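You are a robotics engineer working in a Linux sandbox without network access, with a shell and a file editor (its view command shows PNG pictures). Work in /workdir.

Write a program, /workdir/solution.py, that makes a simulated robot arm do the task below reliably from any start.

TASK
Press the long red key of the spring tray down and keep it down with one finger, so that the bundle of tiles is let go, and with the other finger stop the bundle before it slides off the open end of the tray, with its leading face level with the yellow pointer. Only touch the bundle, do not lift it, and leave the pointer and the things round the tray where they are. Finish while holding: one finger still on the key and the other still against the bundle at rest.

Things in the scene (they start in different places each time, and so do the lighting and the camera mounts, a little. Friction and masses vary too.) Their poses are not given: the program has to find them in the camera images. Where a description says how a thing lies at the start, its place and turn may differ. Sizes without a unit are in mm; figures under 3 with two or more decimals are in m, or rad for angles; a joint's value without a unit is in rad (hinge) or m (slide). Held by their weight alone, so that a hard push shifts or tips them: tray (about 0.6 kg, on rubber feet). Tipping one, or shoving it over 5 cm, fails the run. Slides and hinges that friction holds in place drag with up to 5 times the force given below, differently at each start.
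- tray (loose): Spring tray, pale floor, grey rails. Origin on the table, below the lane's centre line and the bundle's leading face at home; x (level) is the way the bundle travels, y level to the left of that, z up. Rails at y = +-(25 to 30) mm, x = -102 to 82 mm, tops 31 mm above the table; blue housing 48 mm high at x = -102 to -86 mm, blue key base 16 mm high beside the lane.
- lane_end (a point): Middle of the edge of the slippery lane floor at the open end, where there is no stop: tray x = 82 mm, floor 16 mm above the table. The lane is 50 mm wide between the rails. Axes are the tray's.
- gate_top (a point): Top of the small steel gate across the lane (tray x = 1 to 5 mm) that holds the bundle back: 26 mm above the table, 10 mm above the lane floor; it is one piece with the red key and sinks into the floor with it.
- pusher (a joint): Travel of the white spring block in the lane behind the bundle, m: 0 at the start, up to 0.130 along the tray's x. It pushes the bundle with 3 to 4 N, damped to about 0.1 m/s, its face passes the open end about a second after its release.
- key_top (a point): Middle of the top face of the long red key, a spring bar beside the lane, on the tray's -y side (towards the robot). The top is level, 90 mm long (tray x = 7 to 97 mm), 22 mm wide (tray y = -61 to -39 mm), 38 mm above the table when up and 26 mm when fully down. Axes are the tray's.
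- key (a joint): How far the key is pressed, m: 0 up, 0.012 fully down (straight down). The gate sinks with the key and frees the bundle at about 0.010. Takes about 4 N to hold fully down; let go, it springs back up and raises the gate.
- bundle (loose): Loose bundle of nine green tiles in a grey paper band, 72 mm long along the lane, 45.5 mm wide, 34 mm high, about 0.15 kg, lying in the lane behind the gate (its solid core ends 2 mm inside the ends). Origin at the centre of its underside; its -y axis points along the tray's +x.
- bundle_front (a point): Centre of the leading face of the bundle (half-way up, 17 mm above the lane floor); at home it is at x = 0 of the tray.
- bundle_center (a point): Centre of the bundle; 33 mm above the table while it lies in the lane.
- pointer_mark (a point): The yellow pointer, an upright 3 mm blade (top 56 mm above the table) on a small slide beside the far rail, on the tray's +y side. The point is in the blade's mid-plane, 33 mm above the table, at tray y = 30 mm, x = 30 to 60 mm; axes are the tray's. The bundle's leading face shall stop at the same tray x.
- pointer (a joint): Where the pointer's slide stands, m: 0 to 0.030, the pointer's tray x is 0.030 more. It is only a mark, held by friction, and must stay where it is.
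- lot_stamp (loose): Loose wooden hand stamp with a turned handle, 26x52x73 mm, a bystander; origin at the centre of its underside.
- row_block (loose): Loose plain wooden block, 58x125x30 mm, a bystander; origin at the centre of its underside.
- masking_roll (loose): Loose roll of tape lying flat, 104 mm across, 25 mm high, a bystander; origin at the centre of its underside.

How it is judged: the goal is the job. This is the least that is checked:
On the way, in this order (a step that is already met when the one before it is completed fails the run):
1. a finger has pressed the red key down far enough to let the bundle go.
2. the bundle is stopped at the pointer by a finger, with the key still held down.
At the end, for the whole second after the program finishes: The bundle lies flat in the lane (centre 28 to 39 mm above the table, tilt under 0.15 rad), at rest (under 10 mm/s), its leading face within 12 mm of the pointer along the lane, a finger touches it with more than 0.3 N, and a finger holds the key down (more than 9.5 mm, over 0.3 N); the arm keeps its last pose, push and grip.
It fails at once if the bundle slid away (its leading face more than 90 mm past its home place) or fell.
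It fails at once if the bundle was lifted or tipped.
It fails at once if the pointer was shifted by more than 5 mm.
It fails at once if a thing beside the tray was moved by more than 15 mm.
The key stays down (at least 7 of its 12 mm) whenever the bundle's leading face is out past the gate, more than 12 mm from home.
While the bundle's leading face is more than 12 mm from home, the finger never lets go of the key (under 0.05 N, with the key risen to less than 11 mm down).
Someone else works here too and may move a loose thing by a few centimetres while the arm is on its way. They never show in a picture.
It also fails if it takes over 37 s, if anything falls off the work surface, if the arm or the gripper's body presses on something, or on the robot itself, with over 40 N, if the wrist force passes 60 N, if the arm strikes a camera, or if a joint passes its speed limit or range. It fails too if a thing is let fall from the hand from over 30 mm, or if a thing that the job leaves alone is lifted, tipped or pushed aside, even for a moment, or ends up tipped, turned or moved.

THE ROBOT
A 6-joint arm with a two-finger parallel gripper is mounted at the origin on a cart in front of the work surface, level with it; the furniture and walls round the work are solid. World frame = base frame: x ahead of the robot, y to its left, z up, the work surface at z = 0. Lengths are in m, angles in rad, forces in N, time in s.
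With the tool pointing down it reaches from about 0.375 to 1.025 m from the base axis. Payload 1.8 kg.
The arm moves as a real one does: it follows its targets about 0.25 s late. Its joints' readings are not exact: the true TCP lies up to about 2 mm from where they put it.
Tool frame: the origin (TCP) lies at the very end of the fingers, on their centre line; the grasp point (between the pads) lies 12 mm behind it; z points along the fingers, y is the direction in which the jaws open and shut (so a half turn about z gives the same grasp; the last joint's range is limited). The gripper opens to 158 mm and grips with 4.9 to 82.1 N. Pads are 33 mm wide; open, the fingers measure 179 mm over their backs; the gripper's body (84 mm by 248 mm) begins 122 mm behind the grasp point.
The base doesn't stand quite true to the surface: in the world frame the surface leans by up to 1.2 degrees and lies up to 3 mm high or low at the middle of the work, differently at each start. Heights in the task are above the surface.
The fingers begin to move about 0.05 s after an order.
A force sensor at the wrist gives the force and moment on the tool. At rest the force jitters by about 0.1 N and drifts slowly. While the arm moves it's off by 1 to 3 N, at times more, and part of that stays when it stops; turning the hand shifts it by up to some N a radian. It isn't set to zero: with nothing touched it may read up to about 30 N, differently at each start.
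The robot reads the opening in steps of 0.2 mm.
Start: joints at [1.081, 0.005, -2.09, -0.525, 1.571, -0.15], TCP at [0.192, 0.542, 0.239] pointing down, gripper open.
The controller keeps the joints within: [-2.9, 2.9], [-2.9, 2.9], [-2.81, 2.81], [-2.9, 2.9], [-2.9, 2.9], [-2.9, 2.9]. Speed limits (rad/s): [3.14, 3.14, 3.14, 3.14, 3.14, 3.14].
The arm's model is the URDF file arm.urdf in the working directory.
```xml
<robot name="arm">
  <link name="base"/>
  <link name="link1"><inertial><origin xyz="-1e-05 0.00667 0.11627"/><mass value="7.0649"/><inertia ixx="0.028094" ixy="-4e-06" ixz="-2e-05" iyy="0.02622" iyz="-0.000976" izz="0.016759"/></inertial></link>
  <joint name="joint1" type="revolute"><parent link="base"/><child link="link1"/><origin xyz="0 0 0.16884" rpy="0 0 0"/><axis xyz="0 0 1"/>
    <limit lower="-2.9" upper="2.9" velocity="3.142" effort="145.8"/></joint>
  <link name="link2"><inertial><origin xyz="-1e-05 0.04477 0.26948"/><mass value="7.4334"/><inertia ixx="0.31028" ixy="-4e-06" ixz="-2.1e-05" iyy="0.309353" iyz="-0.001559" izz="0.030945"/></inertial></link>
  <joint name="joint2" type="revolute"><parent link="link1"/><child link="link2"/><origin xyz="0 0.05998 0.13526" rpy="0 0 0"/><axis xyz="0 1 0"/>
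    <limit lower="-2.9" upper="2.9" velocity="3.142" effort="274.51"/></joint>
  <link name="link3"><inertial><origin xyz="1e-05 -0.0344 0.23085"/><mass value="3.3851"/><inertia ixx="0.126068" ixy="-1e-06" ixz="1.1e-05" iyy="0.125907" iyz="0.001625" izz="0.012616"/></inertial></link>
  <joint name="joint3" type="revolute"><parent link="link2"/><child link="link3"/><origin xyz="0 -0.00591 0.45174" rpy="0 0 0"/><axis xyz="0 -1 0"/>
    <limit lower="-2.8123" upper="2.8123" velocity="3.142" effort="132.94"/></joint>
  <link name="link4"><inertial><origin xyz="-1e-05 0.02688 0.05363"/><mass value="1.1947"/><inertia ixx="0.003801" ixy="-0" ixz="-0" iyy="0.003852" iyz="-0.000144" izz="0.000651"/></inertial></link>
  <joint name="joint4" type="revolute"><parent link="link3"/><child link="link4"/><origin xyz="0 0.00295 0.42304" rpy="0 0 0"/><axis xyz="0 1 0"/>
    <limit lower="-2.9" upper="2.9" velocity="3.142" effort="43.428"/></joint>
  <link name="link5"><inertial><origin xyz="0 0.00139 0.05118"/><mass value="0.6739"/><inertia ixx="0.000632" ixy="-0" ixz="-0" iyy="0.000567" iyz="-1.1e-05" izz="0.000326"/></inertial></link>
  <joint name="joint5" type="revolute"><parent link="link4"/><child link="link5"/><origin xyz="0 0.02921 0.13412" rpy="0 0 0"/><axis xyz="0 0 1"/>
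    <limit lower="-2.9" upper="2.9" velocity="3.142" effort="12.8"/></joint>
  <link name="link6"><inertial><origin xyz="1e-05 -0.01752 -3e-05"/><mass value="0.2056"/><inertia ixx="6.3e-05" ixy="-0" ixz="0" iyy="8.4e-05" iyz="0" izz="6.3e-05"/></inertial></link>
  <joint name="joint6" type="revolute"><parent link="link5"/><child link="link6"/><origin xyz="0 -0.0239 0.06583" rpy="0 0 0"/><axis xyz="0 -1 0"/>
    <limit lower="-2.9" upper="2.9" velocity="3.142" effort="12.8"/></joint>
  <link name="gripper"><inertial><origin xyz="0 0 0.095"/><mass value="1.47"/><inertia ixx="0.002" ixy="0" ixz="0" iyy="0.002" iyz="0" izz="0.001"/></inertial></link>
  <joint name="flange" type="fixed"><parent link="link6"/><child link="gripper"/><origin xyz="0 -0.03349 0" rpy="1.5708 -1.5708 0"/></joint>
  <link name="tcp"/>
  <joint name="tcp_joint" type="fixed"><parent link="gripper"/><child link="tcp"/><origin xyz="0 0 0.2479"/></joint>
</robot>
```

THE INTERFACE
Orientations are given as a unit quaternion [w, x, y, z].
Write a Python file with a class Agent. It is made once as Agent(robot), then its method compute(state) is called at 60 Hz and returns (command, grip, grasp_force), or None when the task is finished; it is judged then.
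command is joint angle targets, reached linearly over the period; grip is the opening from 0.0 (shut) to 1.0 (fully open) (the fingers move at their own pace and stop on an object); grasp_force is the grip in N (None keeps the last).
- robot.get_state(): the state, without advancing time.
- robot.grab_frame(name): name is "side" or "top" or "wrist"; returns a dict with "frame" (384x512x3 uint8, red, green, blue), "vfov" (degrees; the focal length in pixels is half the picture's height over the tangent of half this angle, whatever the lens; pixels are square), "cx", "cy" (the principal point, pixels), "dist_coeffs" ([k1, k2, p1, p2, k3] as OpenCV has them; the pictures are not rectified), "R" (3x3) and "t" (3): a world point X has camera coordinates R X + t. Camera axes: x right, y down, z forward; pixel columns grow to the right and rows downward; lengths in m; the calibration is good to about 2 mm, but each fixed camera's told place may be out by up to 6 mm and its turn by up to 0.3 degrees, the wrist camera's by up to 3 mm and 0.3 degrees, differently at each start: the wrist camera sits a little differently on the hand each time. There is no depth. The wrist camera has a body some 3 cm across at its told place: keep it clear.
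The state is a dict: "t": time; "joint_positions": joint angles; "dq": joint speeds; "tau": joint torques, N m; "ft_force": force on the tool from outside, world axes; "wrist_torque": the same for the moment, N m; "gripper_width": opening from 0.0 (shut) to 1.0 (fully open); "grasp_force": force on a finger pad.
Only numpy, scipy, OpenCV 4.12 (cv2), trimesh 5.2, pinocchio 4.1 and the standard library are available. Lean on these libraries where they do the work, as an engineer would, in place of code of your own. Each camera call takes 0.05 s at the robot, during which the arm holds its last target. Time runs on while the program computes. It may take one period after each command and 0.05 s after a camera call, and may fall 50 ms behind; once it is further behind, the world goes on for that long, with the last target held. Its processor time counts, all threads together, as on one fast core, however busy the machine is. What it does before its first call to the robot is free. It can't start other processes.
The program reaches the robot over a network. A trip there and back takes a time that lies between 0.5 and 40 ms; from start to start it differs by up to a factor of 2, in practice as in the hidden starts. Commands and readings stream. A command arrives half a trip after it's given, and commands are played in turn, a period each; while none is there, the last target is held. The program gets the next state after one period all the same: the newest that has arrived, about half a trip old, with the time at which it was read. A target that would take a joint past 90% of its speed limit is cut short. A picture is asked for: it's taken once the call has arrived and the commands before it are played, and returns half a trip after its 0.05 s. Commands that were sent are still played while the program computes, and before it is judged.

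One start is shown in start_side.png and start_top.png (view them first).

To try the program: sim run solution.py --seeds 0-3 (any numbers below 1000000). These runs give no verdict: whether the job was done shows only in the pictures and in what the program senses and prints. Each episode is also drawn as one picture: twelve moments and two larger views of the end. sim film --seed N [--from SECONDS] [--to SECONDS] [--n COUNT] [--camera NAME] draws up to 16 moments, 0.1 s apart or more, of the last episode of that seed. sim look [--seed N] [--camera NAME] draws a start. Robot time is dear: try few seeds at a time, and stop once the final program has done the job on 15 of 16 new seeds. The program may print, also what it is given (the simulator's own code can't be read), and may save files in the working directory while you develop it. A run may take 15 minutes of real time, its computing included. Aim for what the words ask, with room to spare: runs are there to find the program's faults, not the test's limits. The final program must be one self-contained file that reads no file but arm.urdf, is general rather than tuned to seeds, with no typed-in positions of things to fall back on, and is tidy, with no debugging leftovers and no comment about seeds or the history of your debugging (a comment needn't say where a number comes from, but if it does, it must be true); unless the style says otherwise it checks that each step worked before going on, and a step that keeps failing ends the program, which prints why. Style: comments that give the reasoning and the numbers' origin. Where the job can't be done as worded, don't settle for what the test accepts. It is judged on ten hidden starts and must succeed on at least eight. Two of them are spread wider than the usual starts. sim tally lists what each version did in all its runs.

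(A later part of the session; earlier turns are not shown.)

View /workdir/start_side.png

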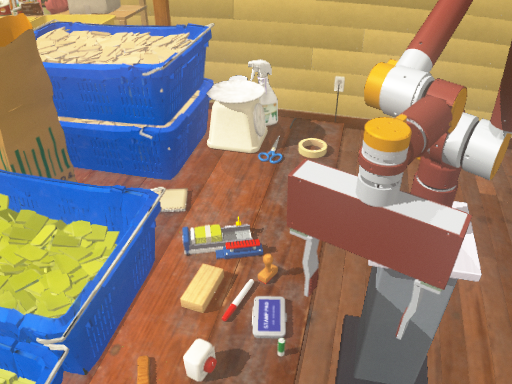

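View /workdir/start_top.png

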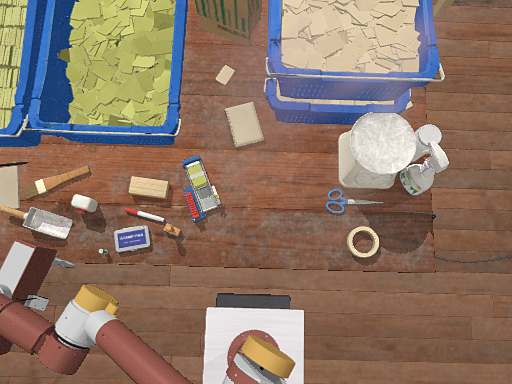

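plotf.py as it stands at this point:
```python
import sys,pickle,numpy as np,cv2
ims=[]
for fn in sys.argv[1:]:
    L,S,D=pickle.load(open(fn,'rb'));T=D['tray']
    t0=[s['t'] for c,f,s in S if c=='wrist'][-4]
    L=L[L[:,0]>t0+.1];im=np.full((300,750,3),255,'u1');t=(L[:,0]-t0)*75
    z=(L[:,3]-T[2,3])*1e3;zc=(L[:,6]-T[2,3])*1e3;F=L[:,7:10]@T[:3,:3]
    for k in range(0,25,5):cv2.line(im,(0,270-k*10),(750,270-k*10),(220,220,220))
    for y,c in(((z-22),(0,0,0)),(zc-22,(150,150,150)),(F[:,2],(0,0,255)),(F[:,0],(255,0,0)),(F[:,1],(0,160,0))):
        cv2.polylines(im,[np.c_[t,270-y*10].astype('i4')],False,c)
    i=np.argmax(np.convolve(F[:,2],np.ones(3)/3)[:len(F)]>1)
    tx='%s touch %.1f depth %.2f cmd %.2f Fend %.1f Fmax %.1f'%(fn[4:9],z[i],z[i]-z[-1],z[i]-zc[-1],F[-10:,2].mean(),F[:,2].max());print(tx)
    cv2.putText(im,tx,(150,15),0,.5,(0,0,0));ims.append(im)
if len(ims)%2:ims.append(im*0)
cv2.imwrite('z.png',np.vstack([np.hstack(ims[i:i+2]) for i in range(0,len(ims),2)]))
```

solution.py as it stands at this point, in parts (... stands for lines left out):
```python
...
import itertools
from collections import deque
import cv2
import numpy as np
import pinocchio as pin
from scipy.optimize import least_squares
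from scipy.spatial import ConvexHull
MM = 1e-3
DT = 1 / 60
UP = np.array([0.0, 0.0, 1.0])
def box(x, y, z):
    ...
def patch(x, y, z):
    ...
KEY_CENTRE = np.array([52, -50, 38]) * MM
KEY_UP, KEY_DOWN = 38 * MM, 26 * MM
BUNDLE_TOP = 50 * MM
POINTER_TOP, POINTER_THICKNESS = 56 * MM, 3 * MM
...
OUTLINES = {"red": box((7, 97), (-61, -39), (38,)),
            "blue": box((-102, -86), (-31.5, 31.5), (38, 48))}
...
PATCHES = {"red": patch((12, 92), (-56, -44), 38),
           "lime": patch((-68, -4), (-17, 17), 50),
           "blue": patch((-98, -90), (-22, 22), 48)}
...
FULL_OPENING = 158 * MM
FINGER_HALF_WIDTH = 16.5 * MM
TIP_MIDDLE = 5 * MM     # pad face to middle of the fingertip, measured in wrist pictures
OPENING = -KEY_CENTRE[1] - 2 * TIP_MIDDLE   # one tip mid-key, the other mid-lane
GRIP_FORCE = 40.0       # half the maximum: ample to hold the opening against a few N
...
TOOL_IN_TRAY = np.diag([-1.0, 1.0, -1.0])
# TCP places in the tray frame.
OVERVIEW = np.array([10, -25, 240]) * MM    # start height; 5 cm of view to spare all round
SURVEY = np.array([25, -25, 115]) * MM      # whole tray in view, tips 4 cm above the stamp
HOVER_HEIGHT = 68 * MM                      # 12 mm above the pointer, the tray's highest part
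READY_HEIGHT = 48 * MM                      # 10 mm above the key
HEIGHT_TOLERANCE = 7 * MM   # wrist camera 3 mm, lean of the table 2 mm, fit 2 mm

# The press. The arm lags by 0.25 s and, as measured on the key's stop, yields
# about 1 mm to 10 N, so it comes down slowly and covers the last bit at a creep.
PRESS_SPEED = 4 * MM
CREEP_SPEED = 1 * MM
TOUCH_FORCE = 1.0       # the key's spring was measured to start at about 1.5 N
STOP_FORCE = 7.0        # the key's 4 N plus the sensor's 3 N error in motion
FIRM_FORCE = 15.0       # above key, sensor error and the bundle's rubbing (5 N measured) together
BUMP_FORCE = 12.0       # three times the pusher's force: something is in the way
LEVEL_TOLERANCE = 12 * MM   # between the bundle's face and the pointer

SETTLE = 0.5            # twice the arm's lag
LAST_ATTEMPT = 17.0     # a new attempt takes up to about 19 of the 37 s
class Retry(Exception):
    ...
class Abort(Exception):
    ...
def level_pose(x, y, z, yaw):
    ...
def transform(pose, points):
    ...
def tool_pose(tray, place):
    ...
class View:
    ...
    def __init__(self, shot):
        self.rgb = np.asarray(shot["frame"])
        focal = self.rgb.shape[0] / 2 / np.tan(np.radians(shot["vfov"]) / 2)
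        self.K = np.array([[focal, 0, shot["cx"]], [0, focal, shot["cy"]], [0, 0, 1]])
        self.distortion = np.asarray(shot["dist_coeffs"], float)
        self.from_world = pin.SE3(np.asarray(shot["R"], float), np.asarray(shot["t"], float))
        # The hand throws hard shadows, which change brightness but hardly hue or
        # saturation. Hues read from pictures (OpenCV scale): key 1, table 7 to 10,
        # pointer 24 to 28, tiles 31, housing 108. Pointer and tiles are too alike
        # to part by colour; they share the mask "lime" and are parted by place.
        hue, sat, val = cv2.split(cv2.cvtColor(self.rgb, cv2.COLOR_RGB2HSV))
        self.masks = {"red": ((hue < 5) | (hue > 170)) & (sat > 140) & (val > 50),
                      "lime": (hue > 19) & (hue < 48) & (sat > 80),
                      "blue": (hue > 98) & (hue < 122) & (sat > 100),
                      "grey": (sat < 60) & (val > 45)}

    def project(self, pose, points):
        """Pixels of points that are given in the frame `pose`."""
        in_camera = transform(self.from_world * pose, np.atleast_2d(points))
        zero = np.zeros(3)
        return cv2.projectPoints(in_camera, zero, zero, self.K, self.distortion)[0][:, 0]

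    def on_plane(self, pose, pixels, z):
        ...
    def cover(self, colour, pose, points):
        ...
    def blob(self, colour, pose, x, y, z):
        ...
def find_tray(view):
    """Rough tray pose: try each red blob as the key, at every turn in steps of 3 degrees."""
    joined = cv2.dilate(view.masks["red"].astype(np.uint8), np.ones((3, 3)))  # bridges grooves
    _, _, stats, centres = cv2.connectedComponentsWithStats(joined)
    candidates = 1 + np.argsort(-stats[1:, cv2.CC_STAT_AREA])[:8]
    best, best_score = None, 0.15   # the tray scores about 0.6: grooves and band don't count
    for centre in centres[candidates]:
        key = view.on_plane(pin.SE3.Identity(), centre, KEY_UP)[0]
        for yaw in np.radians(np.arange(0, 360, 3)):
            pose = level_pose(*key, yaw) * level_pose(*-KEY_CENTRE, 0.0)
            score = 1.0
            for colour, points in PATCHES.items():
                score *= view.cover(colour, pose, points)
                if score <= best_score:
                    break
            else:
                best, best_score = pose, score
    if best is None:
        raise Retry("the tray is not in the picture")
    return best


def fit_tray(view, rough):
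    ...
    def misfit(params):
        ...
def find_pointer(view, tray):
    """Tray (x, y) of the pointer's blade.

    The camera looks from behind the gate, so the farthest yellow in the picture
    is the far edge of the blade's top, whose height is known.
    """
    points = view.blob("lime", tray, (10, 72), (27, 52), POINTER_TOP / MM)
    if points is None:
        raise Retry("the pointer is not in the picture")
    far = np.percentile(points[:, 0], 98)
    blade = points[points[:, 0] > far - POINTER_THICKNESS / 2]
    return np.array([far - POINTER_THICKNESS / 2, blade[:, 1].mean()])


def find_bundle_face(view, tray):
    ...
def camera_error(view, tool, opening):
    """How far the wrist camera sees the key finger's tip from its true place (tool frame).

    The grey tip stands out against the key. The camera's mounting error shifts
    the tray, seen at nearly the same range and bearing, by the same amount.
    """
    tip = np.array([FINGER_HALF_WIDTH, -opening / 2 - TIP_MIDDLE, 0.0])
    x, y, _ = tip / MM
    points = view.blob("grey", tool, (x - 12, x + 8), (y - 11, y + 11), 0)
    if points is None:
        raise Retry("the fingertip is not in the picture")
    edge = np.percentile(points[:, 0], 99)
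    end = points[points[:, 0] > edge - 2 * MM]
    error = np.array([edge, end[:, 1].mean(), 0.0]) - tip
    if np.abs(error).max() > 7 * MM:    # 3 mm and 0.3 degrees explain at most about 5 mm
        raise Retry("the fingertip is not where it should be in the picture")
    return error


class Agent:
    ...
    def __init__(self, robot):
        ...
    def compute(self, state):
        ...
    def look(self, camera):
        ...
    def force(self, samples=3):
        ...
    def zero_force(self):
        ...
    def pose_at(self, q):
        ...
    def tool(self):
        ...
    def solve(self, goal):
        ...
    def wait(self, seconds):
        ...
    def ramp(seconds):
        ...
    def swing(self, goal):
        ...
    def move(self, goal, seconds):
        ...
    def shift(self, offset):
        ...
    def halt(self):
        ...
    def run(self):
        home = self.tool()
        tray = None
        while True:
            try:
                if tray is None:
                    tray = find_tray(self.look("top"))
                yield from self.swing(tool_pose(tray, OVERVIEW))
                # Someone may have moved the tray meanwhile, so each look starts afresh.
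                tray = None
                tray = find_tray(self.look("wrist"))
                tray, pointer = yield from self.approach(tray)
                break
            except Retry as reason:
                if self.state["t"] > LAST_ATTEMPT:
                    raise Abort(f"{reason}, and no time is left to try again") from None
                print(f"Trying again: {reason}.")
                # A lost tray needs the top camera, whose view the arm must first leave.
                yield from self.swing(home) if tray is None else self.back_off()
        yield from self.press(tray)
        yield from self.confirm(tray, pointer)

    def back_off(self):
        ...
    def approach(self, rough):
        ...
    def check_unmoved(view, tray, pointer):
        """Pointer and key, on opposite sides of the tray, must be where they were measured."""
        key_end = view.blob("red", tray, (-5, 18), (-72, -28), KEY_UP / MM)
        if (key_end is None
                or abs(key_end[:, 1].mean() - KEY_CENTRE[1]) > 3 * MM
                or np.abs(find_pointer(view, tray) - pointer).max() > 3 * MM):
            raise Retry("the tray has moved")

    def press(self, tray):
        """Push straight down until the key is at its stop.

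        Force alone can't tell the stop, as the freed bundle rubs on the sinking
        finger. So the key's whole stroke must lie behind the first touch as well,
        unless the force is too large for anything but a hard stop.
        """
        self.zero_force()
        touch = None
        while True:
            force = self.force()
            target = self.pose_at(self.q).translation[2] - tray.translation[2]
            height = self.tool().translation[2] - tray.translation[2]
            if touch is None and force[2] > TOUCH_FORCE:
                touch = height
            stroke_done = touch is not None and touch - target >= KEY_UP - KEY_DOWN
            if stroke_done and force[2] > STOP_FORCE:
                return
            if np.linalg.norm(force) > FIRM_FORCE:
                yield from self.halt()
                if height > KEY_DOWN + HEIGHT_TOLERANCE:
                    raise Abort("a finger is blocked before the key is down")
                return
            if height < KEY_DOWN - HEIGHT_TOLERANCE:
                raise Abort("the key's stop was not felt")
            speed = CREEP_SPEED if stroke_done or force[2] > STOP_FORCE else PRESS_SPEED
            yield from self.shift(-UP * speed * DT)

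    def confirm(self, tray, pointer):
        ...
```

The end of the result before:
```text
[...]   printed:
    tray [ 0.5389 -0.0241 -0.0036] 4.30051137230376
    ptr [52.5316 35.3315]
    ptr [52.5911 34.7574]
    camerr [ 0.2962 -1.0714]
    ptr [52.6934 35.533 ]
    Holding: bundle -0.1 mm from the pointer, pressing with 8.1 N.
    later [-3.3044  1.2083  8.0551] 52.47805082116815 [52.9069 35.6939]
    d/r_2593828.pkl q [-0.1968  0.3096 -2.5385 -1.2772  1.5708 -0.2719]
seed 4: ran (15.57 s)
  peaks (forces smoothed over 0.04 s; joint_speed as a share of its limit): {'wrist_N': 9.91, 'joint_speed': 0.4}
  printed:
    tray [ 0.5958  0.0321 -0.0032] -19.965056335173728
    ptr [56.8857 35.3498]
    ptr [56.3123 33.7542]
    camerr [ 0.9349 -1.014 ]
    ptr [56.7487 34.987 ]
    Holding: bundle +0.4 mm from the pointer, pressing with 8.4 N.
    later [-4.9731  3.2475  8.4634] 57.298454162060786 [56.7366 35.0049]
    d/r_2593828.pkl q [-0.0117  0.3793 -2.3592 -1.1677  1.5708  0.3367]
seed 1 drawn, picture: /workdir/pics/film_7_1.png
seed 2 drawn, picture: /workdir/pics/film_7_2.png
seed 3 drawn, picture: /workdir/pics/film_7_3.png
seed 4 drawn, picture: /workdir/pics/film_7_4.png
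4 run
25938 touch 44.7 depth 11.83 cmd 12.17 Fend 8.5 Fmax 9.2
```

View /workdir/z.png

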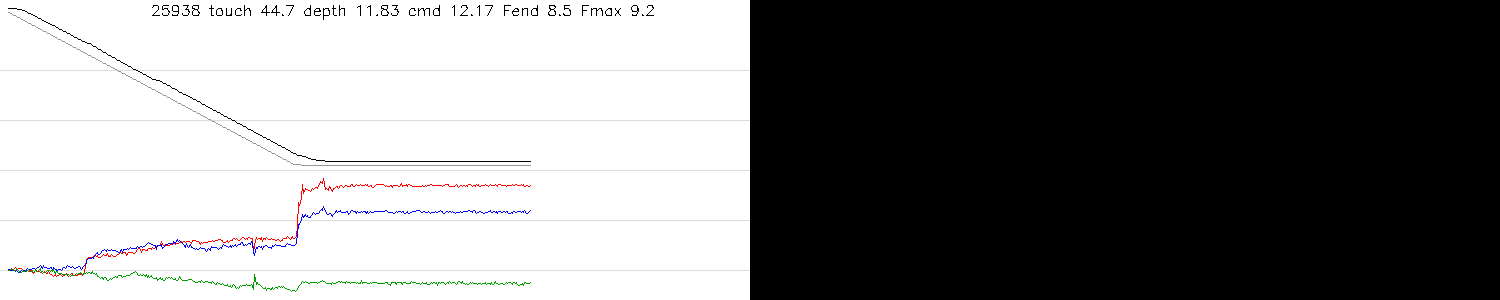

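```bash
cd /workdir; sed -i "s/abs(s.shots\[0\]\[1\]\['cx'\]\*1e4)/abs(s.shots[0][1]['t'][0]*1e7)/" wrap.txt; sed -i 's/^READY_HEIGHT = 48 \* MM  *# 10 mm/READY_HEIGHT = 52 * MM                      # 14 mm/' solution.py; cat solution.py wrap.txt > dev.py; sim run dev.py --seeds 5-9; python3 plotf.py $(ls -tr d/r_*)
```

View /workdir/z.png

```text
seed 5: ran (16.68 s)
  peaks (forces smoothed over 0.04 s; joint_speed as a share of its limit): {'wrist_N': 9.77, 'joint_speed': 0.39}
  printed:
    tray [ 0.4944  0.1654 -0.0019] -13.146759231546412
    ptr [29.8212 35.9121]
    ptr [29.5038 33.7725]
    camerr [ 2.1724 -0.2326]
    ptr [30.0378 34.2588]
    Holding: bundle +0.5 mm from the pointer, pressing with 7.7 N.
    later [-4.2132 -0.6555  7.6947] 30.29123711294432 [29.7484 35.0664]
    d/r_326201.pkl q [ 0.2419  0.3213 -2.4703 -1.2208  1.5708  0.4714]
seed 6: ran (18.18 s)
  peaks (forces smoothed over 0.04 s; joint_speed as a share of its limit): {'wrist_N': 11.7, 'joint_speed': 0.41}
  printed:
    tray [ 0.5692 -0.0931  0.0008] -5.594457872072411
    ptr [50.7966 35.4867]
    ptr [50.2373 34.4288]
    camerr [-0.8877 -0.0087]
    ptr [50.478  35.2807]
    Holding: bundle -0.3 mm from the pointer, pressing with 10.5 N.
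    later [-6.2173  0.3298 10.4879] 50.52624894743085 [50.4267 36.4567]
    d/r_45031.pkl q [-0.2917  0.3421 -2.4358 -1.2071  1.5708 -0.1941]
seed 7: ran (16.87 s, 0.05 s of it while the program computed)
  peaks (forces smoothed over 0.04 s; joint_speed as a share of its limit): {'wrist_N': 9.06, 'joint_speed': 0.39}
  printed:
    tray [0.5586 0.202  0.0028] -12.839844056551073
    ptr [54.7162 36.1456]
    ptr [54.1993 34.3516]
    camerr [-0.8935 -1.6003]
    ptr [54.2779 34.8187]
    Holding: bundle -0.5 mm from the pointer, pressing with 7.6 N.
    later [-3.331  -0.8818  7.5088] 54.17982466861394 [54.0909 35.6026]
    d/r_7111.pkl q [ 0.2946  0.3833 -2.3322 -1.1447  1.5708  0.5187]
seed 8: ran (17.0 s)
  peaks (forces smoothed over 0.04 s; joint_speed as a share of its limit): {'wrist_N': 8.05, 'joint_speed': 0.39}
  printed:
    tray [ 0.6493  0.1711 -0.0034] 14.487824300293028
    ptr [33.4128 34.843 ]
    ptr [33.5858 33.5844]
    camerr [-1.4941 -1.9703]
    ptr [33.6409 34.9487]
    Holding: bundle -0.6 mm from the pointer, pressing with 8.1 N.
    later [-3.8339 -0.1497  8.0871] 32.79785560671673 [33.8056 35.5091]
    d/r_572827.pkl q [ 0.1563  0.4927 -2.1457 -1.0676  1.5708 -0.0966]
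seed 9: ran (18.14 s)
  peaks (forces smoothed over 0.04 s; joint_speed as a share of its limit): {'wrist_N': 10.76, 'joint_speed': 0.41}
  printed:
    tray [ 0.5181 -0.1138 -0.0019] 14.215853697216346
    ptr [31.8957 36.1193]
    ptr [32.1152 35.512 ]
    camerr [-0.2685  0.2021]
    ptr [31.7104 35.5205]
    Holding: bundle -0.3 mm from the pointer, pressing with 9.6 N.
    later [-5.6924  0.0338  9.633 ] 31.614212044687278 [32.1072 36.4682]
    d/r_84811.pkl q [-0.3963  0.3061 -2.5176 -1.253   1.5708 -0.6444]
seed 5 drawn, picture: /workdir/pics/film_12_5.png
seed 6 drawn, picture: /workdir/pics/film_12_6.png
seed 7 drawn, picture: /workdir/pics/film_12_7.png
seed 8 drawn, picture: /workdir/pics/film_12_8.png
seed 9 drawn, picture: /workdir/pics/film_12_9.png
5 run
25938 touch 44.7 depth 11.83 cmd 12.17 Fend 8.5 Fmax 9.2
32620 touch 43.9 depth 11.74 cmd 12.01 Fend 7.7 Fmax 8.8
57282 touch 41.6 depth 11.48 cmd 12.00 Fend 8.1 Fmax 8.5
7111. touch 41.8 depth 11.67 cmd 12.11 Fend 7.5 Fmax 8.3
45031 touch 40.7 depth 12.07 cmd 12.46 Fend 10.5 Fmax 10.7
84811 touch 41.6 depth 11.61 cmd 12.00 Fend 9.6 Fmax 9.9
```

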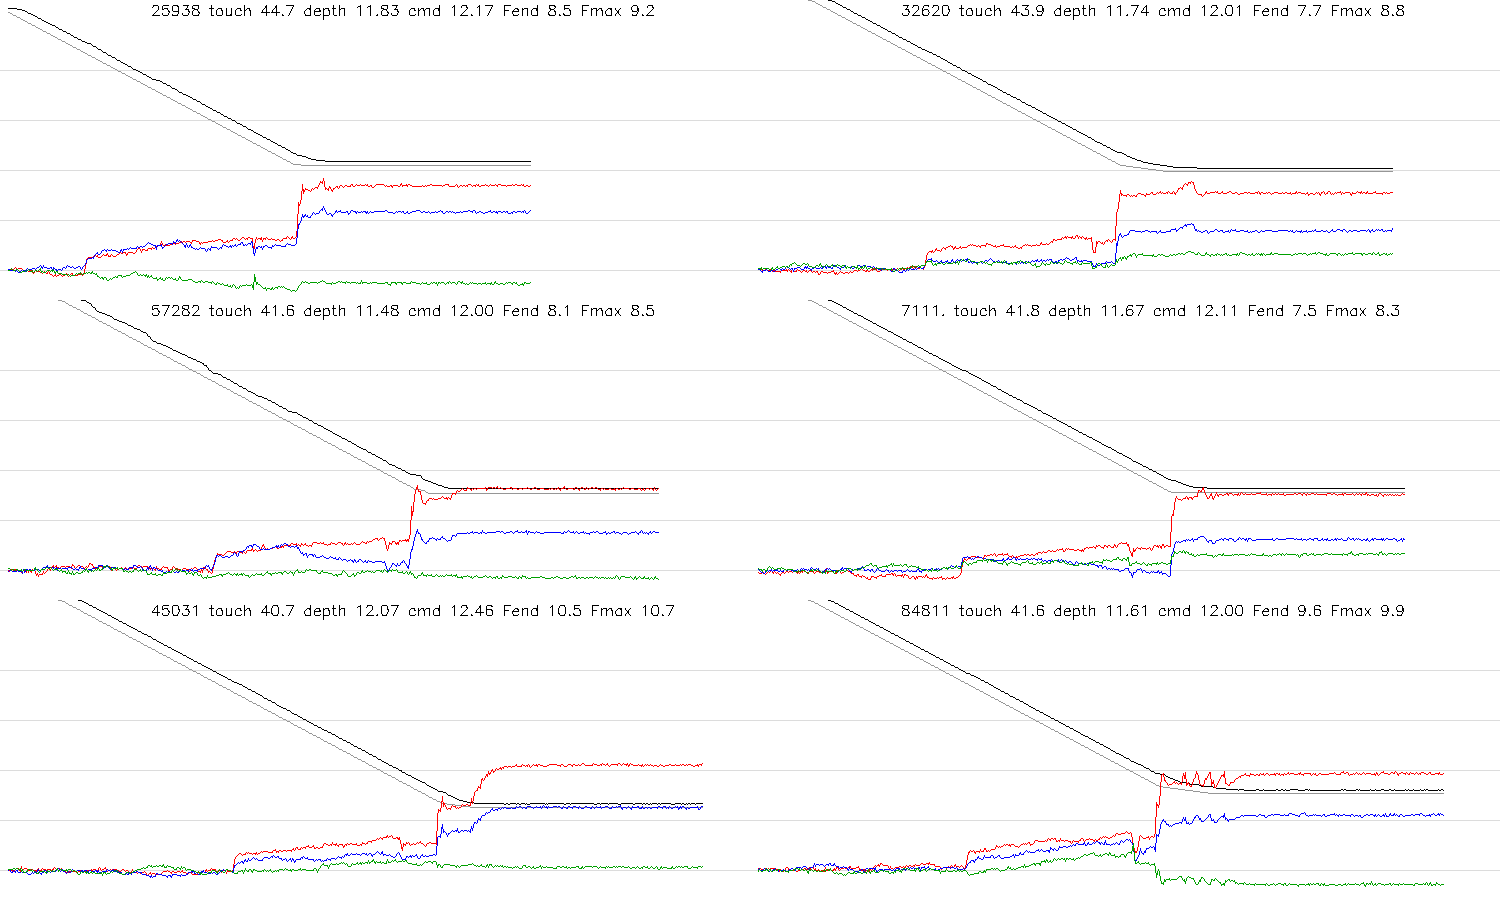

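```bash
cd /workdir; cat > a3.py <<'E'
import pickle,glob,numpy as np,os
from solution import *
import solution as S_
np.set_printoptions(precision=2,suppress=True,linewidth=150)
def score(v,p): return np.array([v.cover(c,p,x) for c,x in PATCHES.items()])
for fn in sorted(glob.glob('d/r_*'),key=os.path.getmtime):
    L,S,D=pickle.load(open(fn,'rb'));V=[View(f) for c,f,s in S];T=pin.SE3(D['tray'])
    R=[find_tray(v) for v in V[:3]]
    print(fn,'top-fit',(R[0].translation-T.translation)*1e3,'ov-fit',(R[1].translation-T.translation)*1e3,[round(score(v,p).prod(),2) for v,p in zip(V,R)])
    print('  z overview',fit_tray(V[1],R[1]).translation[2]*1e3-T.translation[2]*1e3)
    # parallax on key far end / housing
    out=[]
    for v in V[1:3]:
        k=v.blob('red',T,(-5,110),(-70,-30),38);h=v.blob('blue',T,(-112,-75),(-42,42),48)
        out.append(np.r_[k[:,0].min(),k[:,0].max(),np.percentile(k[:,1],[1,99]),h[:,0].min()]*1e3)
    print('  ',*out)
E
python3 a3.py; for s in $(seq 100 123); do sim look --seed $s --camera top; done | awk '{print $2}' > looks.txt
python3 - <<'E'
import pickle,cv2,numpy as np
from solution import *
f=dict(pickle.load(open('d/p0.pkl','rb'))['top']);ims=[]
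for fn in open('looks.txt').read().split():
    im=cv2.imread(fn);f['frame']=im[...,::-1].copy();v=View(f)
    try:
        p=find_tray(v);print(np.round(p.translation[:2],2),round(np.degrees(pin.rpy.matrixToRpy(p.rotation)[2])%360-180),np.round([v.cover(c,p,x) for c,x in PATCHES.items()],2))
        cv2.polylines(im,[cv2.convexHull(v.project(p,box((-110,105),(-70,50),(30,))).astype('i4'))],True,(0,255,0))
    except Retry as e: print(e)
    ims.append(im[90:290,130:386])
cv2.imwrite('m.png',np.vstack([np.hstack(ims[i:i+6]) for i in range(0,24,6)]))
E
```

View /workdir/m.png

```text
d/r_2593828.pkl top-fit [-9.79  0.25  3.18] ov-fit [ 0.38 -0.49  3.18] [np.float64(0.65), np.float64(0.75), np.float64(0.68)]
  z overview -0.5559128980756398
   [   7.95   97.41  -60.94  -40.44 -101.31] [   7.13   98.1   -60.45  -39.56 -101.65]
d/r_326201.pkl top-fit [-8.54 -2.73  1.85] ov-fit [-0.58 -1.24  1.85] [np.float64(0.73), np.float64(0.75), np.float64(0.7)]
  z overview 0.3441515148866048
   [   7.09   97.83  -60.87  -39.93 -101.64] [   6.7    98.38  -60.51  -39.46 -101.92]
d/r_572827.pkl top-fit [-3.6  -6.25  3.43] ov-fit [2.15 1.23 3.43] [np.float64(0.84), np.float64(0.81), np.float64(0.65)]
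  z overview -0.41059167388609286
   [   6.94   97.32  -60.98  -39.59 -101.55] [   7.07   97.96  -60.52  -39.32 -101.85]
d/r_7111.pkl top-fit [-0.76 -0.76 -2.84] ov-fit [ 0.95  0.76 -2.84] [np.float64(0.73), np.float64(0.84), np.float64(0.84)]
  z overview 0.5104330154013748
   [   7.14   98.28  -60.69  -39.53 -101.26] [   6.63   98.12  -60.42  -39.37 -102.08]
d/r_45031.pkl top-fit [-0.45 -1.41 -0.76] ov-fit [ 3.24  2.85 -0.76] [np.float64(0.68), np.float64(0.79), np.float64(0.7)]
  z overview -0.5483422832785311
   [   7.31   97.84  -61.43  -40.35 -100.9 ] [   6.43   98.02  -60.56  -39.41 -102.13]
d/r_84811.pkl top-fit [1.94 1.16 1.91] ov-fit [2.19 1.47 1.91] [np.float64(0.71), np.float64(0.79), np.float64(0.68)]
  z overview -1.0657636923338107
   [   6.81   97.22  -60.28  -40.1  -101.63] [   7.09   98.38  -60.17  -39.68 -101.54]
[0.55 0.15] 15 [0.94 0.72 1.  ]
[0.57 0.02] 9 [0.94 0.69 0.91]
[ 0.56 -0.05] -9 [0.91 0.72 1.  ]
[ 0.51 -0.07] 18 [0.94 0.62 1.  ]
[ 0.6  -0.01] -21 [0.97 0.84 0.97]
[0.52 0.17] 0 [0.59 0.75 1.  ]
[0.54 0.08] -3 [0.94 0.78 1.  ]
[0.66 0.15] 15 [0.97 0.72 1.  ]
[ 0.61 -0.01] -15 [1.   0.75 1.  ]
[0.63 0.19] -15 [0.94 0.84 0.91]
[ 0.52 -0.06] -3 [0.97 0.62 0.97]
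[ 0.63 -0.09] 9 [0.94 0.75 1.  ]
[0.51 0.1 ] -30 [1.   0.81 0.94]
[0.54 0.02] 3 [0.97 0.75 1.  ]
[ 0.53 -0.02] 9 [1.   0.75 1.  ]
[ 0.58 -0.03] 12 [1.   0.72 1.  ]
[0.52 0.09] 21 [0.94 0.75 1.  ]
[ 0.58 -0.14] -9 [0.94 0.69 1.  ]
[0.59 0.13] -18 [1.   0.72 0.91]
[0.52 0.06] 12 [0.41 0.69 1.  ]
[ 0.55 -0.07] 6 [0.97 0.72 1.  ]
[0.54 0.14] 15 [0.94 0.69 0.81]
[0.55 0.08] -12 [0.81 0.75 1.  ]
[ 0.54 -0.06] -3 [0.94 0.69 1.  ]
```

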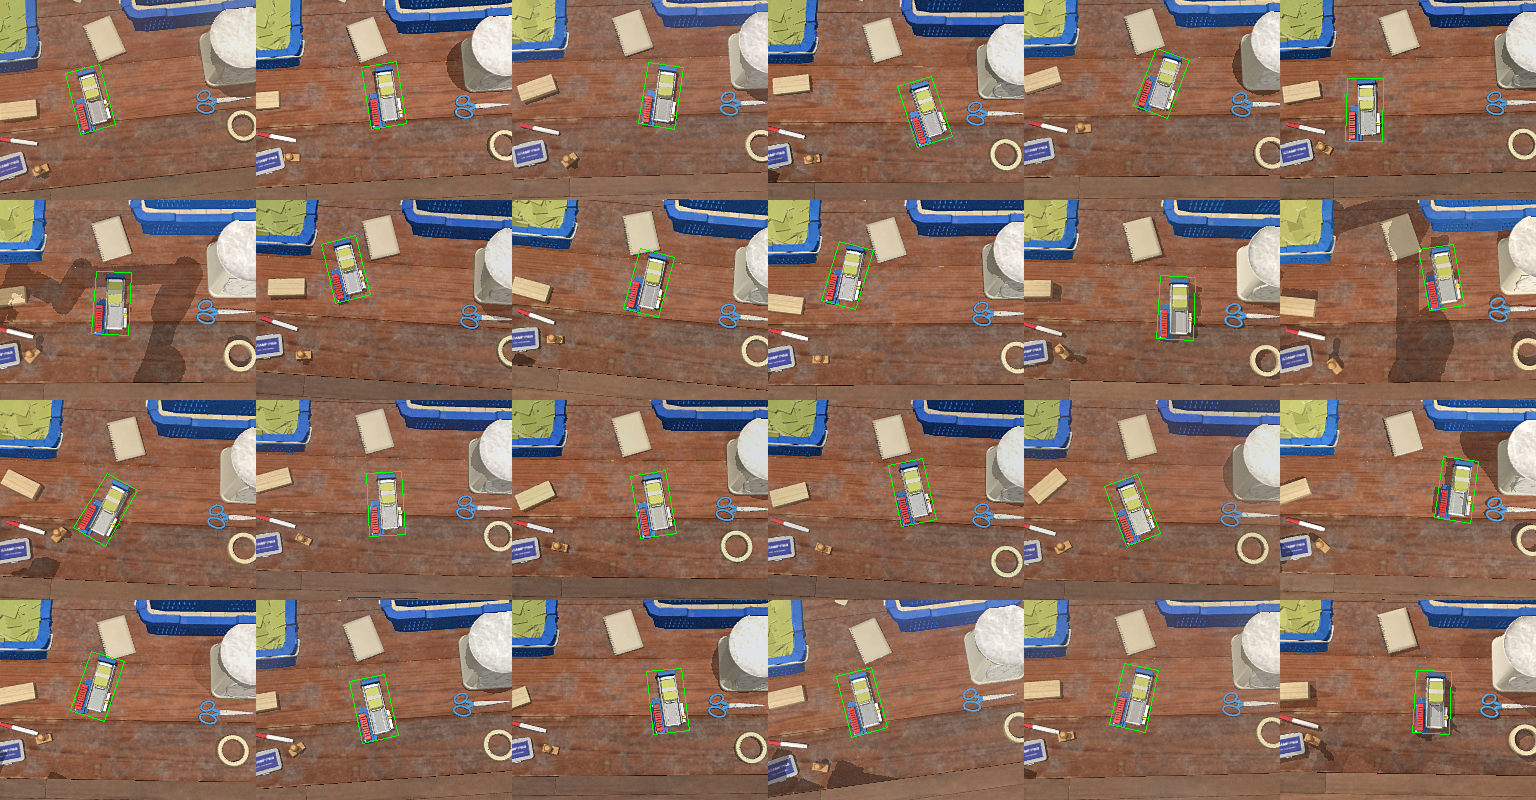

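```bash
cd /workdir; python3 - <<'E'
import pickle,cv2,numpy as np,glob
from solution import *
f=dict(pickle.load(open('d/p0.pkl','rb'))['top'])
def st(v,p,X):
    u=v.project(p,X).round().astype(int);u=u[(u[:,0]>=0)&(u[:,0]<512)&(u[:,1]>=0)&(u[:,1]<384)];h=cv2.cvtColor(v.rgb,cv2.COLOR_RGB2HSV)[u[:,1],u[:,0]].astype(int);h[:,0]=(h[:,0]+10)%180-10
    return ' '.join('%d/%d/%d'%tuple(np.percentile(h[:,i],[10,50,90])) for i in range(3))
G=lambda x,y,z:box(np.linspace(*x,25),np.linspace(*y,12),[z])
def rep(v,p):print('key',st(v,p,G((12,92),(-56,-44),38)),'| wood',st(v,p,G((105,140),(-80,40),0)),'| green',st(v,p,G((-28,-6),(-15,15),50)),'| blue',st(v,p,G((-98,-90),(-22,22),48)))
for fn in open('looks.txt').read().split():
    f['frame']=cv2.imread(fn)[...,::-1].copy();v=View(f);rep(v,find_tray(v))
print()
for fn in glob.glob('d/r_*'):
    L,S,D=pickle.load(open(fn,'rb'));v=View(S[2][1]);T=pin.SE3(D['tray']);rep(v,T)
    x=find_pointer(v,T)[0]*1e3;print('    ptr',st(v,T,G((x-3,x),(33,38),56)),'finger',cv2.cvtColor(S[3][1]['frame'],cv2.COLOR_RGB2HSV)[222:240,244:250].mean((0,1)).round())
E
```

```text
key 2/2/4 138/157/163 135/233/243 | wood 9/10/11 93/108/118 128/137/143 | green 28/29/29 112/115/119 209/211/215 | blue 108/108/109 115/119/126 176/181/189
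key 1/1/2 155/170/178 147/245/254 | wood 9/10/11 80/112/137 123/138/149 | green 29/30/30 87/113/119 209/212/215 | blue 106/107/111 93/153/161 133/189/194
key 1/2/2 131/149/157 111/231/245 | wood 8/10/11 80/105/128 121/130/142 | green 30/30/31 108/111/114 204/205/209 | blue 107/107/108 131/134/140 190/194/202
key 1/2/3 146/162/175 146/233/243 | wood 9/10/11 86/110/125 118/130/139 | green 30/31/31 92/114/118 207/209/212 | blue 106/107/107 143/151/162 198/204/210
key 1/1/2 142/164/171 91/214/249 | wood 9/10/11 108/128/144 114/133/147 | green 30/31/31 111/113/118 201/204/209 | blue 106/107/108 142/150/187 79/163/181
key 1/2/3 129/139/159 86/231/251 | wood 9/10/12 90/124/140 114/134/143 | green 30/31/31 110/113/118 211/213/221 | blue 106/107/107 145/149/159 179/185/196
key 0/1/2 150/177/183 115/228/240 | wood 9/10/12 83/104/133 116/127/139 | green 30/30/31 112/115/118 202/203/207 | blue 106/107/107 147/157/167 120/123/128
key 1/1/2 153/172/182 141/221/235 | wood 9/10/11 102/125/146 134/146/158 | green 30/30/30 111/116/122 204/206/210 | blue 106/107/107 149/156/164 171/177/180
key 1/1/2 143/167/176 126/222/255 | wood 9/10/12 104/130/149 115/131/149 | green 31/31/31 113/115/120 203/205/212 | blue 105/106/106 149/152/160 180/186/194
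key 1/1/2 150/165/177 96/222/255 | wood 9/10/11 107/127/143 138/153/163 | green 30/30/31 110/114/117 202/204/211 | blue 106/107/109 147/154/180 67/176/189
key 1/1/2 158/174/183 146/207/249 | wood 9/10/12 89/107/123 108/123/130 | green 29/30/31 109/117/122 197/198/204 | blue 105/105/106 142/151/160 174/179/184
key 1/1/2 161/176/184 151/236/246 | wood 9/10/11 123/137/152 91/119/171 | green 29/29/30 117/119/123 197/199/200 | blue 105/105/106 134/138/143 171/174/199
key 1/1/2 149/173/181 120/240/252 | wood 9/10/11 96/115/133 119/136/143 | green 29/30/30 114/117/122 200/202/206 | blue 105/106/107 138/146/159 124/196/203
key 1/2/3 140/148/161 108/236/247 | wood 8/10/11 95/107/118 116/127/136 | green 30/30/31 109/111/116 209/210/214 | blue 106/107/108 137/142/149 185/193/205
key 1/2/3 134/155/169 108/219/231 | wood 8/10/11 94/114/129 117/126/136 | green 29/30/30 113/116/122 211/213/216 | blue 105/105/106 144/150/158 189/194/206
key 1/2/2 149/167/178 96/222/234 | wood 9/10/12 78/104/134 113/125/139 | green 30/31/31 112/116/122 202/204/207 | blue 106/107/107 150/157/164 169/172/182
key 2/2/4 141/156/166 109/225/234 | wood 9/10/11 98/115/130 117/128/139 | green 29/30/30 113/116/121 203/205/209 | blue 107/108/108 126/132/137 171/180/190
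key 1/1/2 155/178/185 139/202/236 | wood 9/11/13 71/87/103 114/127/136 | green 30/30/31 112/115/119 201/203/205 | blue 106/106/107 144/152/163 181/183/189
key 1/1/2 154/169/176 109/220/253 | wood 9/10/11 85/125/148 116/136/157 | green 30/30/30 112/115/119 206/208/213 | blue 106/106/107 144/152/161 157/184/193
key 1/2/3 132/140/158 107/248/255 | wood 8/10/11 93/110/123 111/123/134 | green 31/31/31 108/111/117 212/214/218 | blue 106/107/107 150/158/166 180/191/209
key 1/2/3 139/154/169 103/226/239 | wood 8/10/11 84/103/120 111/124/133 | green 30/31/31 111/114/119 210/212/216 | blue 106/106/107 149/153/163 174/188/207
key 1/2/2 144/167/175 148/239/246 | wood 9/10/11 82/95/110 122/130/139 | green 30/30/31 104/111/116 197/199/203 | blue 106/107/110 58/132/140 128/190/198
key 2/2/3 131/155/163 117/218/254 | wood 9/10/11 89/102/117 121/129/139 | green 29/30/30 110/113/117 199/201/204 | blue 108/109/110 119/122/125 178/183/193
key 1/1/2 153/173/179 143/245/255 | wood 8/10/12 99/114/125 74/116/130 | green 29/30/30 112/116/121 200/203/207 | blue 105/106/107 143/149/156 162/167/172

key 0/1/1 125/175/182 80/143/208 | wood 7/9/12 84/114/134 67/74/81 | green 30/30/31 122/125/126 210/213/217 | blue 108/109/109 142/147/151 167/174/179
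    ptr 21/22/25 143/149/153 127/167/230 finger [14. 16. 98.]
key 0/1/2 162/187/193 88/159/183 | wood 8/10/11 96/132/150 75/87/154 | green 29/30/30 115/129/135 129/134/249 | blue 107/107/108 152/154/157 223/227/229
    ptr 21/22/23 158/164/170 99/108/170 finger [25. 18. 70.]
key 0/1/1 159/180/185 90/158/226 | wood 7/9/10 114/136/153 66/121/154 | green 30/30/31 125/128/130 196/198/201 | blue 107/107/108 147/150/152 192/197/203
    ptr 21/22/23 151/156/160 99/108/157 finger [16. 15. 76.]
key 0/1/2 159/191/200 55/120/147 | wood 7/9/11 110/127/150 54/85/125 | green 30/30/31 128/131/134 109/204/209 | blue 108/108/108 156/158/161 185/192/196
    ptr 22/22/23 159/163/170 99/127/224 finger [43.  6. 75.]
key 0/1/2 159/182/195 87/172/237 | wood 8/9/10 127/146/160 89/148/170 | green 28/28/29 132/136/138 112/214/219 | blue 106/107/107 150/153/156 168/172/177
    ptr 20/21/21 162/168/173 116/124/205 finger [17. 26. 82.]
key 0/1/1 161/189/198 74/143/209 | wood 8/10/13 81/101/142 63/71/105 | green 31/31/32 130/132/135 179/184/198 | blue 108/108/108 157/161/164 140/148/152
    ptr 22/22/22 163/167/180 96/114/176 finger [64.  7. 84.]
```

```bash
cd /workdir; python3 - <<'E'
s=open('solution.py').read()
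def rep(a,b):
    global s
    assert s.count(a)==1,a
    s=s.replace(a,b)
def between(a,b,new):
    global s
    i=s.index(a);j=s.index(b,i)
    s=s[:i]+new+s[j:]
between('        # The hand throws hard','    def project','''        # The hand throws hard shadows, which change brightness but hardly hue or
        # saturation. Hues read from pictures (OpenCV scale): key 0 to 3, table 7 to
        # 13, pointer 20 to 28, tiles 28 to 32, housing 105 to 110. Saturations: key
        # over 130, the others' paint over 105, fingers under 30. Pointer and tiles
        # are too alike to part by colour; they share "lime" and are parted by place.
        hue, sat, val = cv2.split(cv2.cvtColor(self.rgb, cv2.COLOR_RGB2HSV))
        self.masks = {"red": ((hue < 5) | (hue > 170)) & (sat > 120) & (val > 50),
                      "lime": (hue > 15) & (hue < 48) & (sat > 80),
                      "blue": (hue > 98) & (hue < 122) & (sat > 80),
                      "grey": (sat < 60) & (val > 40)}

''')
between('READY_HEIGHT =','# The press.','''READY_HEIGHT = 52 * MM                      # 10 mm above the expected first touch
# Measured: the key is first felt with the TCP 3 to 7 mm above its fitted top.
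STOP_HEIGHT = KEY_DOWN + 4 * MM
HEIGHT_TOLERANCE = 7 * MM   # wrist camera 3 mm, lean of the table 2 mm, fit 2 mm
MOVED = 5 * MM              # twice the measured scatter between views of an unmoved tray

''')
rep('TOUCH_FORCE = 1.0 ','STROKE = KEY_UP - KEY_DOWN + 0.3 * MM   # the arm was measured to settle that much short\nTOUCH_FORCE = 1.0 ')
rep('touch - target >= KEY_UP - KEY_DOWN','touch - target >= STROKE')
rep('if np.linalg.norm(force) > FIRM_FORCE:','if force[2] > FIRM_FORCE or np.linalg.norm(force[:2]) > BUMP_FORCE:')
rep('height > KEY_DOWN + HEIGHT_TOL','height > STOP_HEIGHT + HEIGHT_TOL')
rep('height < KEY_DOWN - HEIGHT_TOL','height < STOP_HEIGHT - HEIGHT_TOL')
rep('KEY_CENTRE[1]) > 3 * MM','KEY_CENTRE[1]) > MOVED')
rep('pointer).max() > 3 * MM','pointer).max() > MOVED')
rep('scores about 0.6','scores about 0.7')
between('    if points is None:\n        raise Retry("the fingertip','class Agent','''    if points is not None:
        edge = np.percentile(points[:, 0], 99)
        end = points[points[:, 0] > edge - 2 * MM]
        error = np.array([edge, end[:, 1].mean(), 0.0]) - tip
        if np.abs(error).max() < 7 * MM:    # 3 mm and 0.3 degrees explain at most about 5 mm
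            return error
    # Even uncorrected, 5 mm keeps the tip on the key and the bundle at the pointer.
    print("The fingertip was not made out; using the camera's told place.")
    return np.zeros(3)


''')
rep('''                yield from self.swing(home) if tray is None else self.back_off()
''','''                yield from (self.swing(home) if tray is None else self.back_off())
''')
open('solution.py','w').write(s)
E
cat > a4.py <<'E'
import pickle,glob,numpy as np,os
from solution import *
np.set_printoptions(precision=2,suppress=True,linewidth=150)
class R:
    def get_state(s):return dict(joint_positions=np.zeros(6))
A=Agent(R())
for fn in sorted(glob.glob('d/r_*'),key=os.path.getmtime):
    L,S,D=pickle.load(open(fn,'rb'));V=[View(f) for c,f,s in S];T0=pin.SE3(D['tray'])
    find_tray(V[0]);find_tray(V[1]);T=fit_tray(V[2],find_tray(V[2]))
    print((T.translation-T0.translation)*1e3,*[find_pointer(v,T)*1e3 for v in V[2:5]],np.array([v.blob("red",T,(-5,18),(-72,-28),38)[:,1].mean() for v in V[3:5]])*1e3,camera_error(V[3],A.pose_at(S[3][2]['joint_positions']),.04)*1e3,round(find_bundle_face(V[5],T)*1e3,1))
E
python3 a4.py
cat > inj.txt <<'E'

_B=Agent
class Agent(_B):
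    def look(s,c):
        f=dict(s.robot.grab_frame(c));n=len(s.shots);s.shots.append((c,f,s.state))
        if n<UPTO: f['t']=f['t']-f['R']@np.array(SHIFT)
        if n==BLANK: f['frame']=f['frame']*0
        return View(f)
E
(cat solution.py wrap.txt inj.txt; echo 'UPTO=4;SHIFT=[.03,-.025,0];BLANK=-1') > dev_a.py
(cat solution.py wrap.txt inj.txt; echo 'UPTO=4;SHIFT=[-.04,.01,0];BLANK=1') > dev_b.py
sim run dev_a.py --seeds 117; sim run dev_b.py --seeds 107
```

```text
[-0.3   0.03  0.1 ] [57.28 35.95] [56.58 34.44] [56.37 35.18] [-49.9 -49.8] [ 0.93 -1.01  0.  ] 57.5
[ 0.01 -0.06  0.55] [29.77 35.92] [29.84 34.29] [29.86 34.66] [-50.02 -49.88] [ 2.17 -0.23  0.  ] 30.2
[-0.02 -0.03  0.17] [34.1  35.78] [33.68 34.17] [34.16 35.82] [-49.82 -49.89] [-1.49 -1.97  0.  ] 33.3
[0.   0.01 0.45] [55.31 36.49] [54.7 34.8] [54.73 35.49] [-50.21 -49.95] [-0.89 -1.6   0.  ] 54.0
[-0.01  0.02  0.18] [51.46 35.93] [50.82 35.18] [51.01 36.22] [-49.56 -49.74] [-0.89 -0.01  0.  ] 50.5
[ 0.11 -0.1   0.23] [32.59 36.2 ] [32.05 35.42] [32.25 36.38] [-49.81 -49.74] [-0.27  0.21  0.  ] 40.3
seed 117: ran (23.68 s)
  peaks (forces smoothed over 0.04 s; joint_speed as a share of its limit): {'wrist_N': 9.67, 'joint_speed': 0.41}
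  printed:
    tray [ 0.6044 -0.1682 -0.0048] -6.544013934347845
    ptr [35.6868 35.9759]
    Trying again: the pointer is not in the picture.
    tray [ 0.574  -0.1431 -0.0059] -6.472118081184561
    ptr [36.0114 36.0852]
    ptr [36.1584 34.8438]
    camerr [ 1.5435 -0.961 ]
    ptr [36.2362 35.5279]
    Holding: bundle +0.5 mm from the pointer, pressing with 8.2 N.
    later [-4.4145  3.2728  8.1936] 36.543791995973955 [35.9721 35.9033]
    d/r_63660.pkl q [-0.3749  0.3813 -2.3724 -1.183   1.5708 -0.2619]
seed 117 drawn, picture: /workdir/pics/film_13_117.png
1 run
seed 107: ran (24.87 s)
  peaks (forces smoothed over 0.04 s; joint_speed as a share of its limit): {'wrist_N': 9.64, 'joint_speed': 0.39}
  printed:
    Trying again: the tray is not in the picture.
    Trying again: the tray is not in the picture.
    tray [ 0.6497  0.1598 -0.0059] 19.465255136246242
    ptr [44.7621 37.3114]
    ptr [44.2454 34.6371]
    camerr [ 0.3246 -0.1598]
    ptr [44.4125 35.4789]
    Holding: bundle +0.7 mm from the pointer, pressing with 8.5 N.
    later [-5.3669 -1.2442  8.5087] 45.44601846783948 [44.8423 36.518 ]
    d/r_52302.pkl q [ 0.1291  0.4722 -2.1928 -1.0942  1.5708 -0.2106]
seed 107 drawn, picture: /workdir/pics/film_14_107.png
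1 run
```

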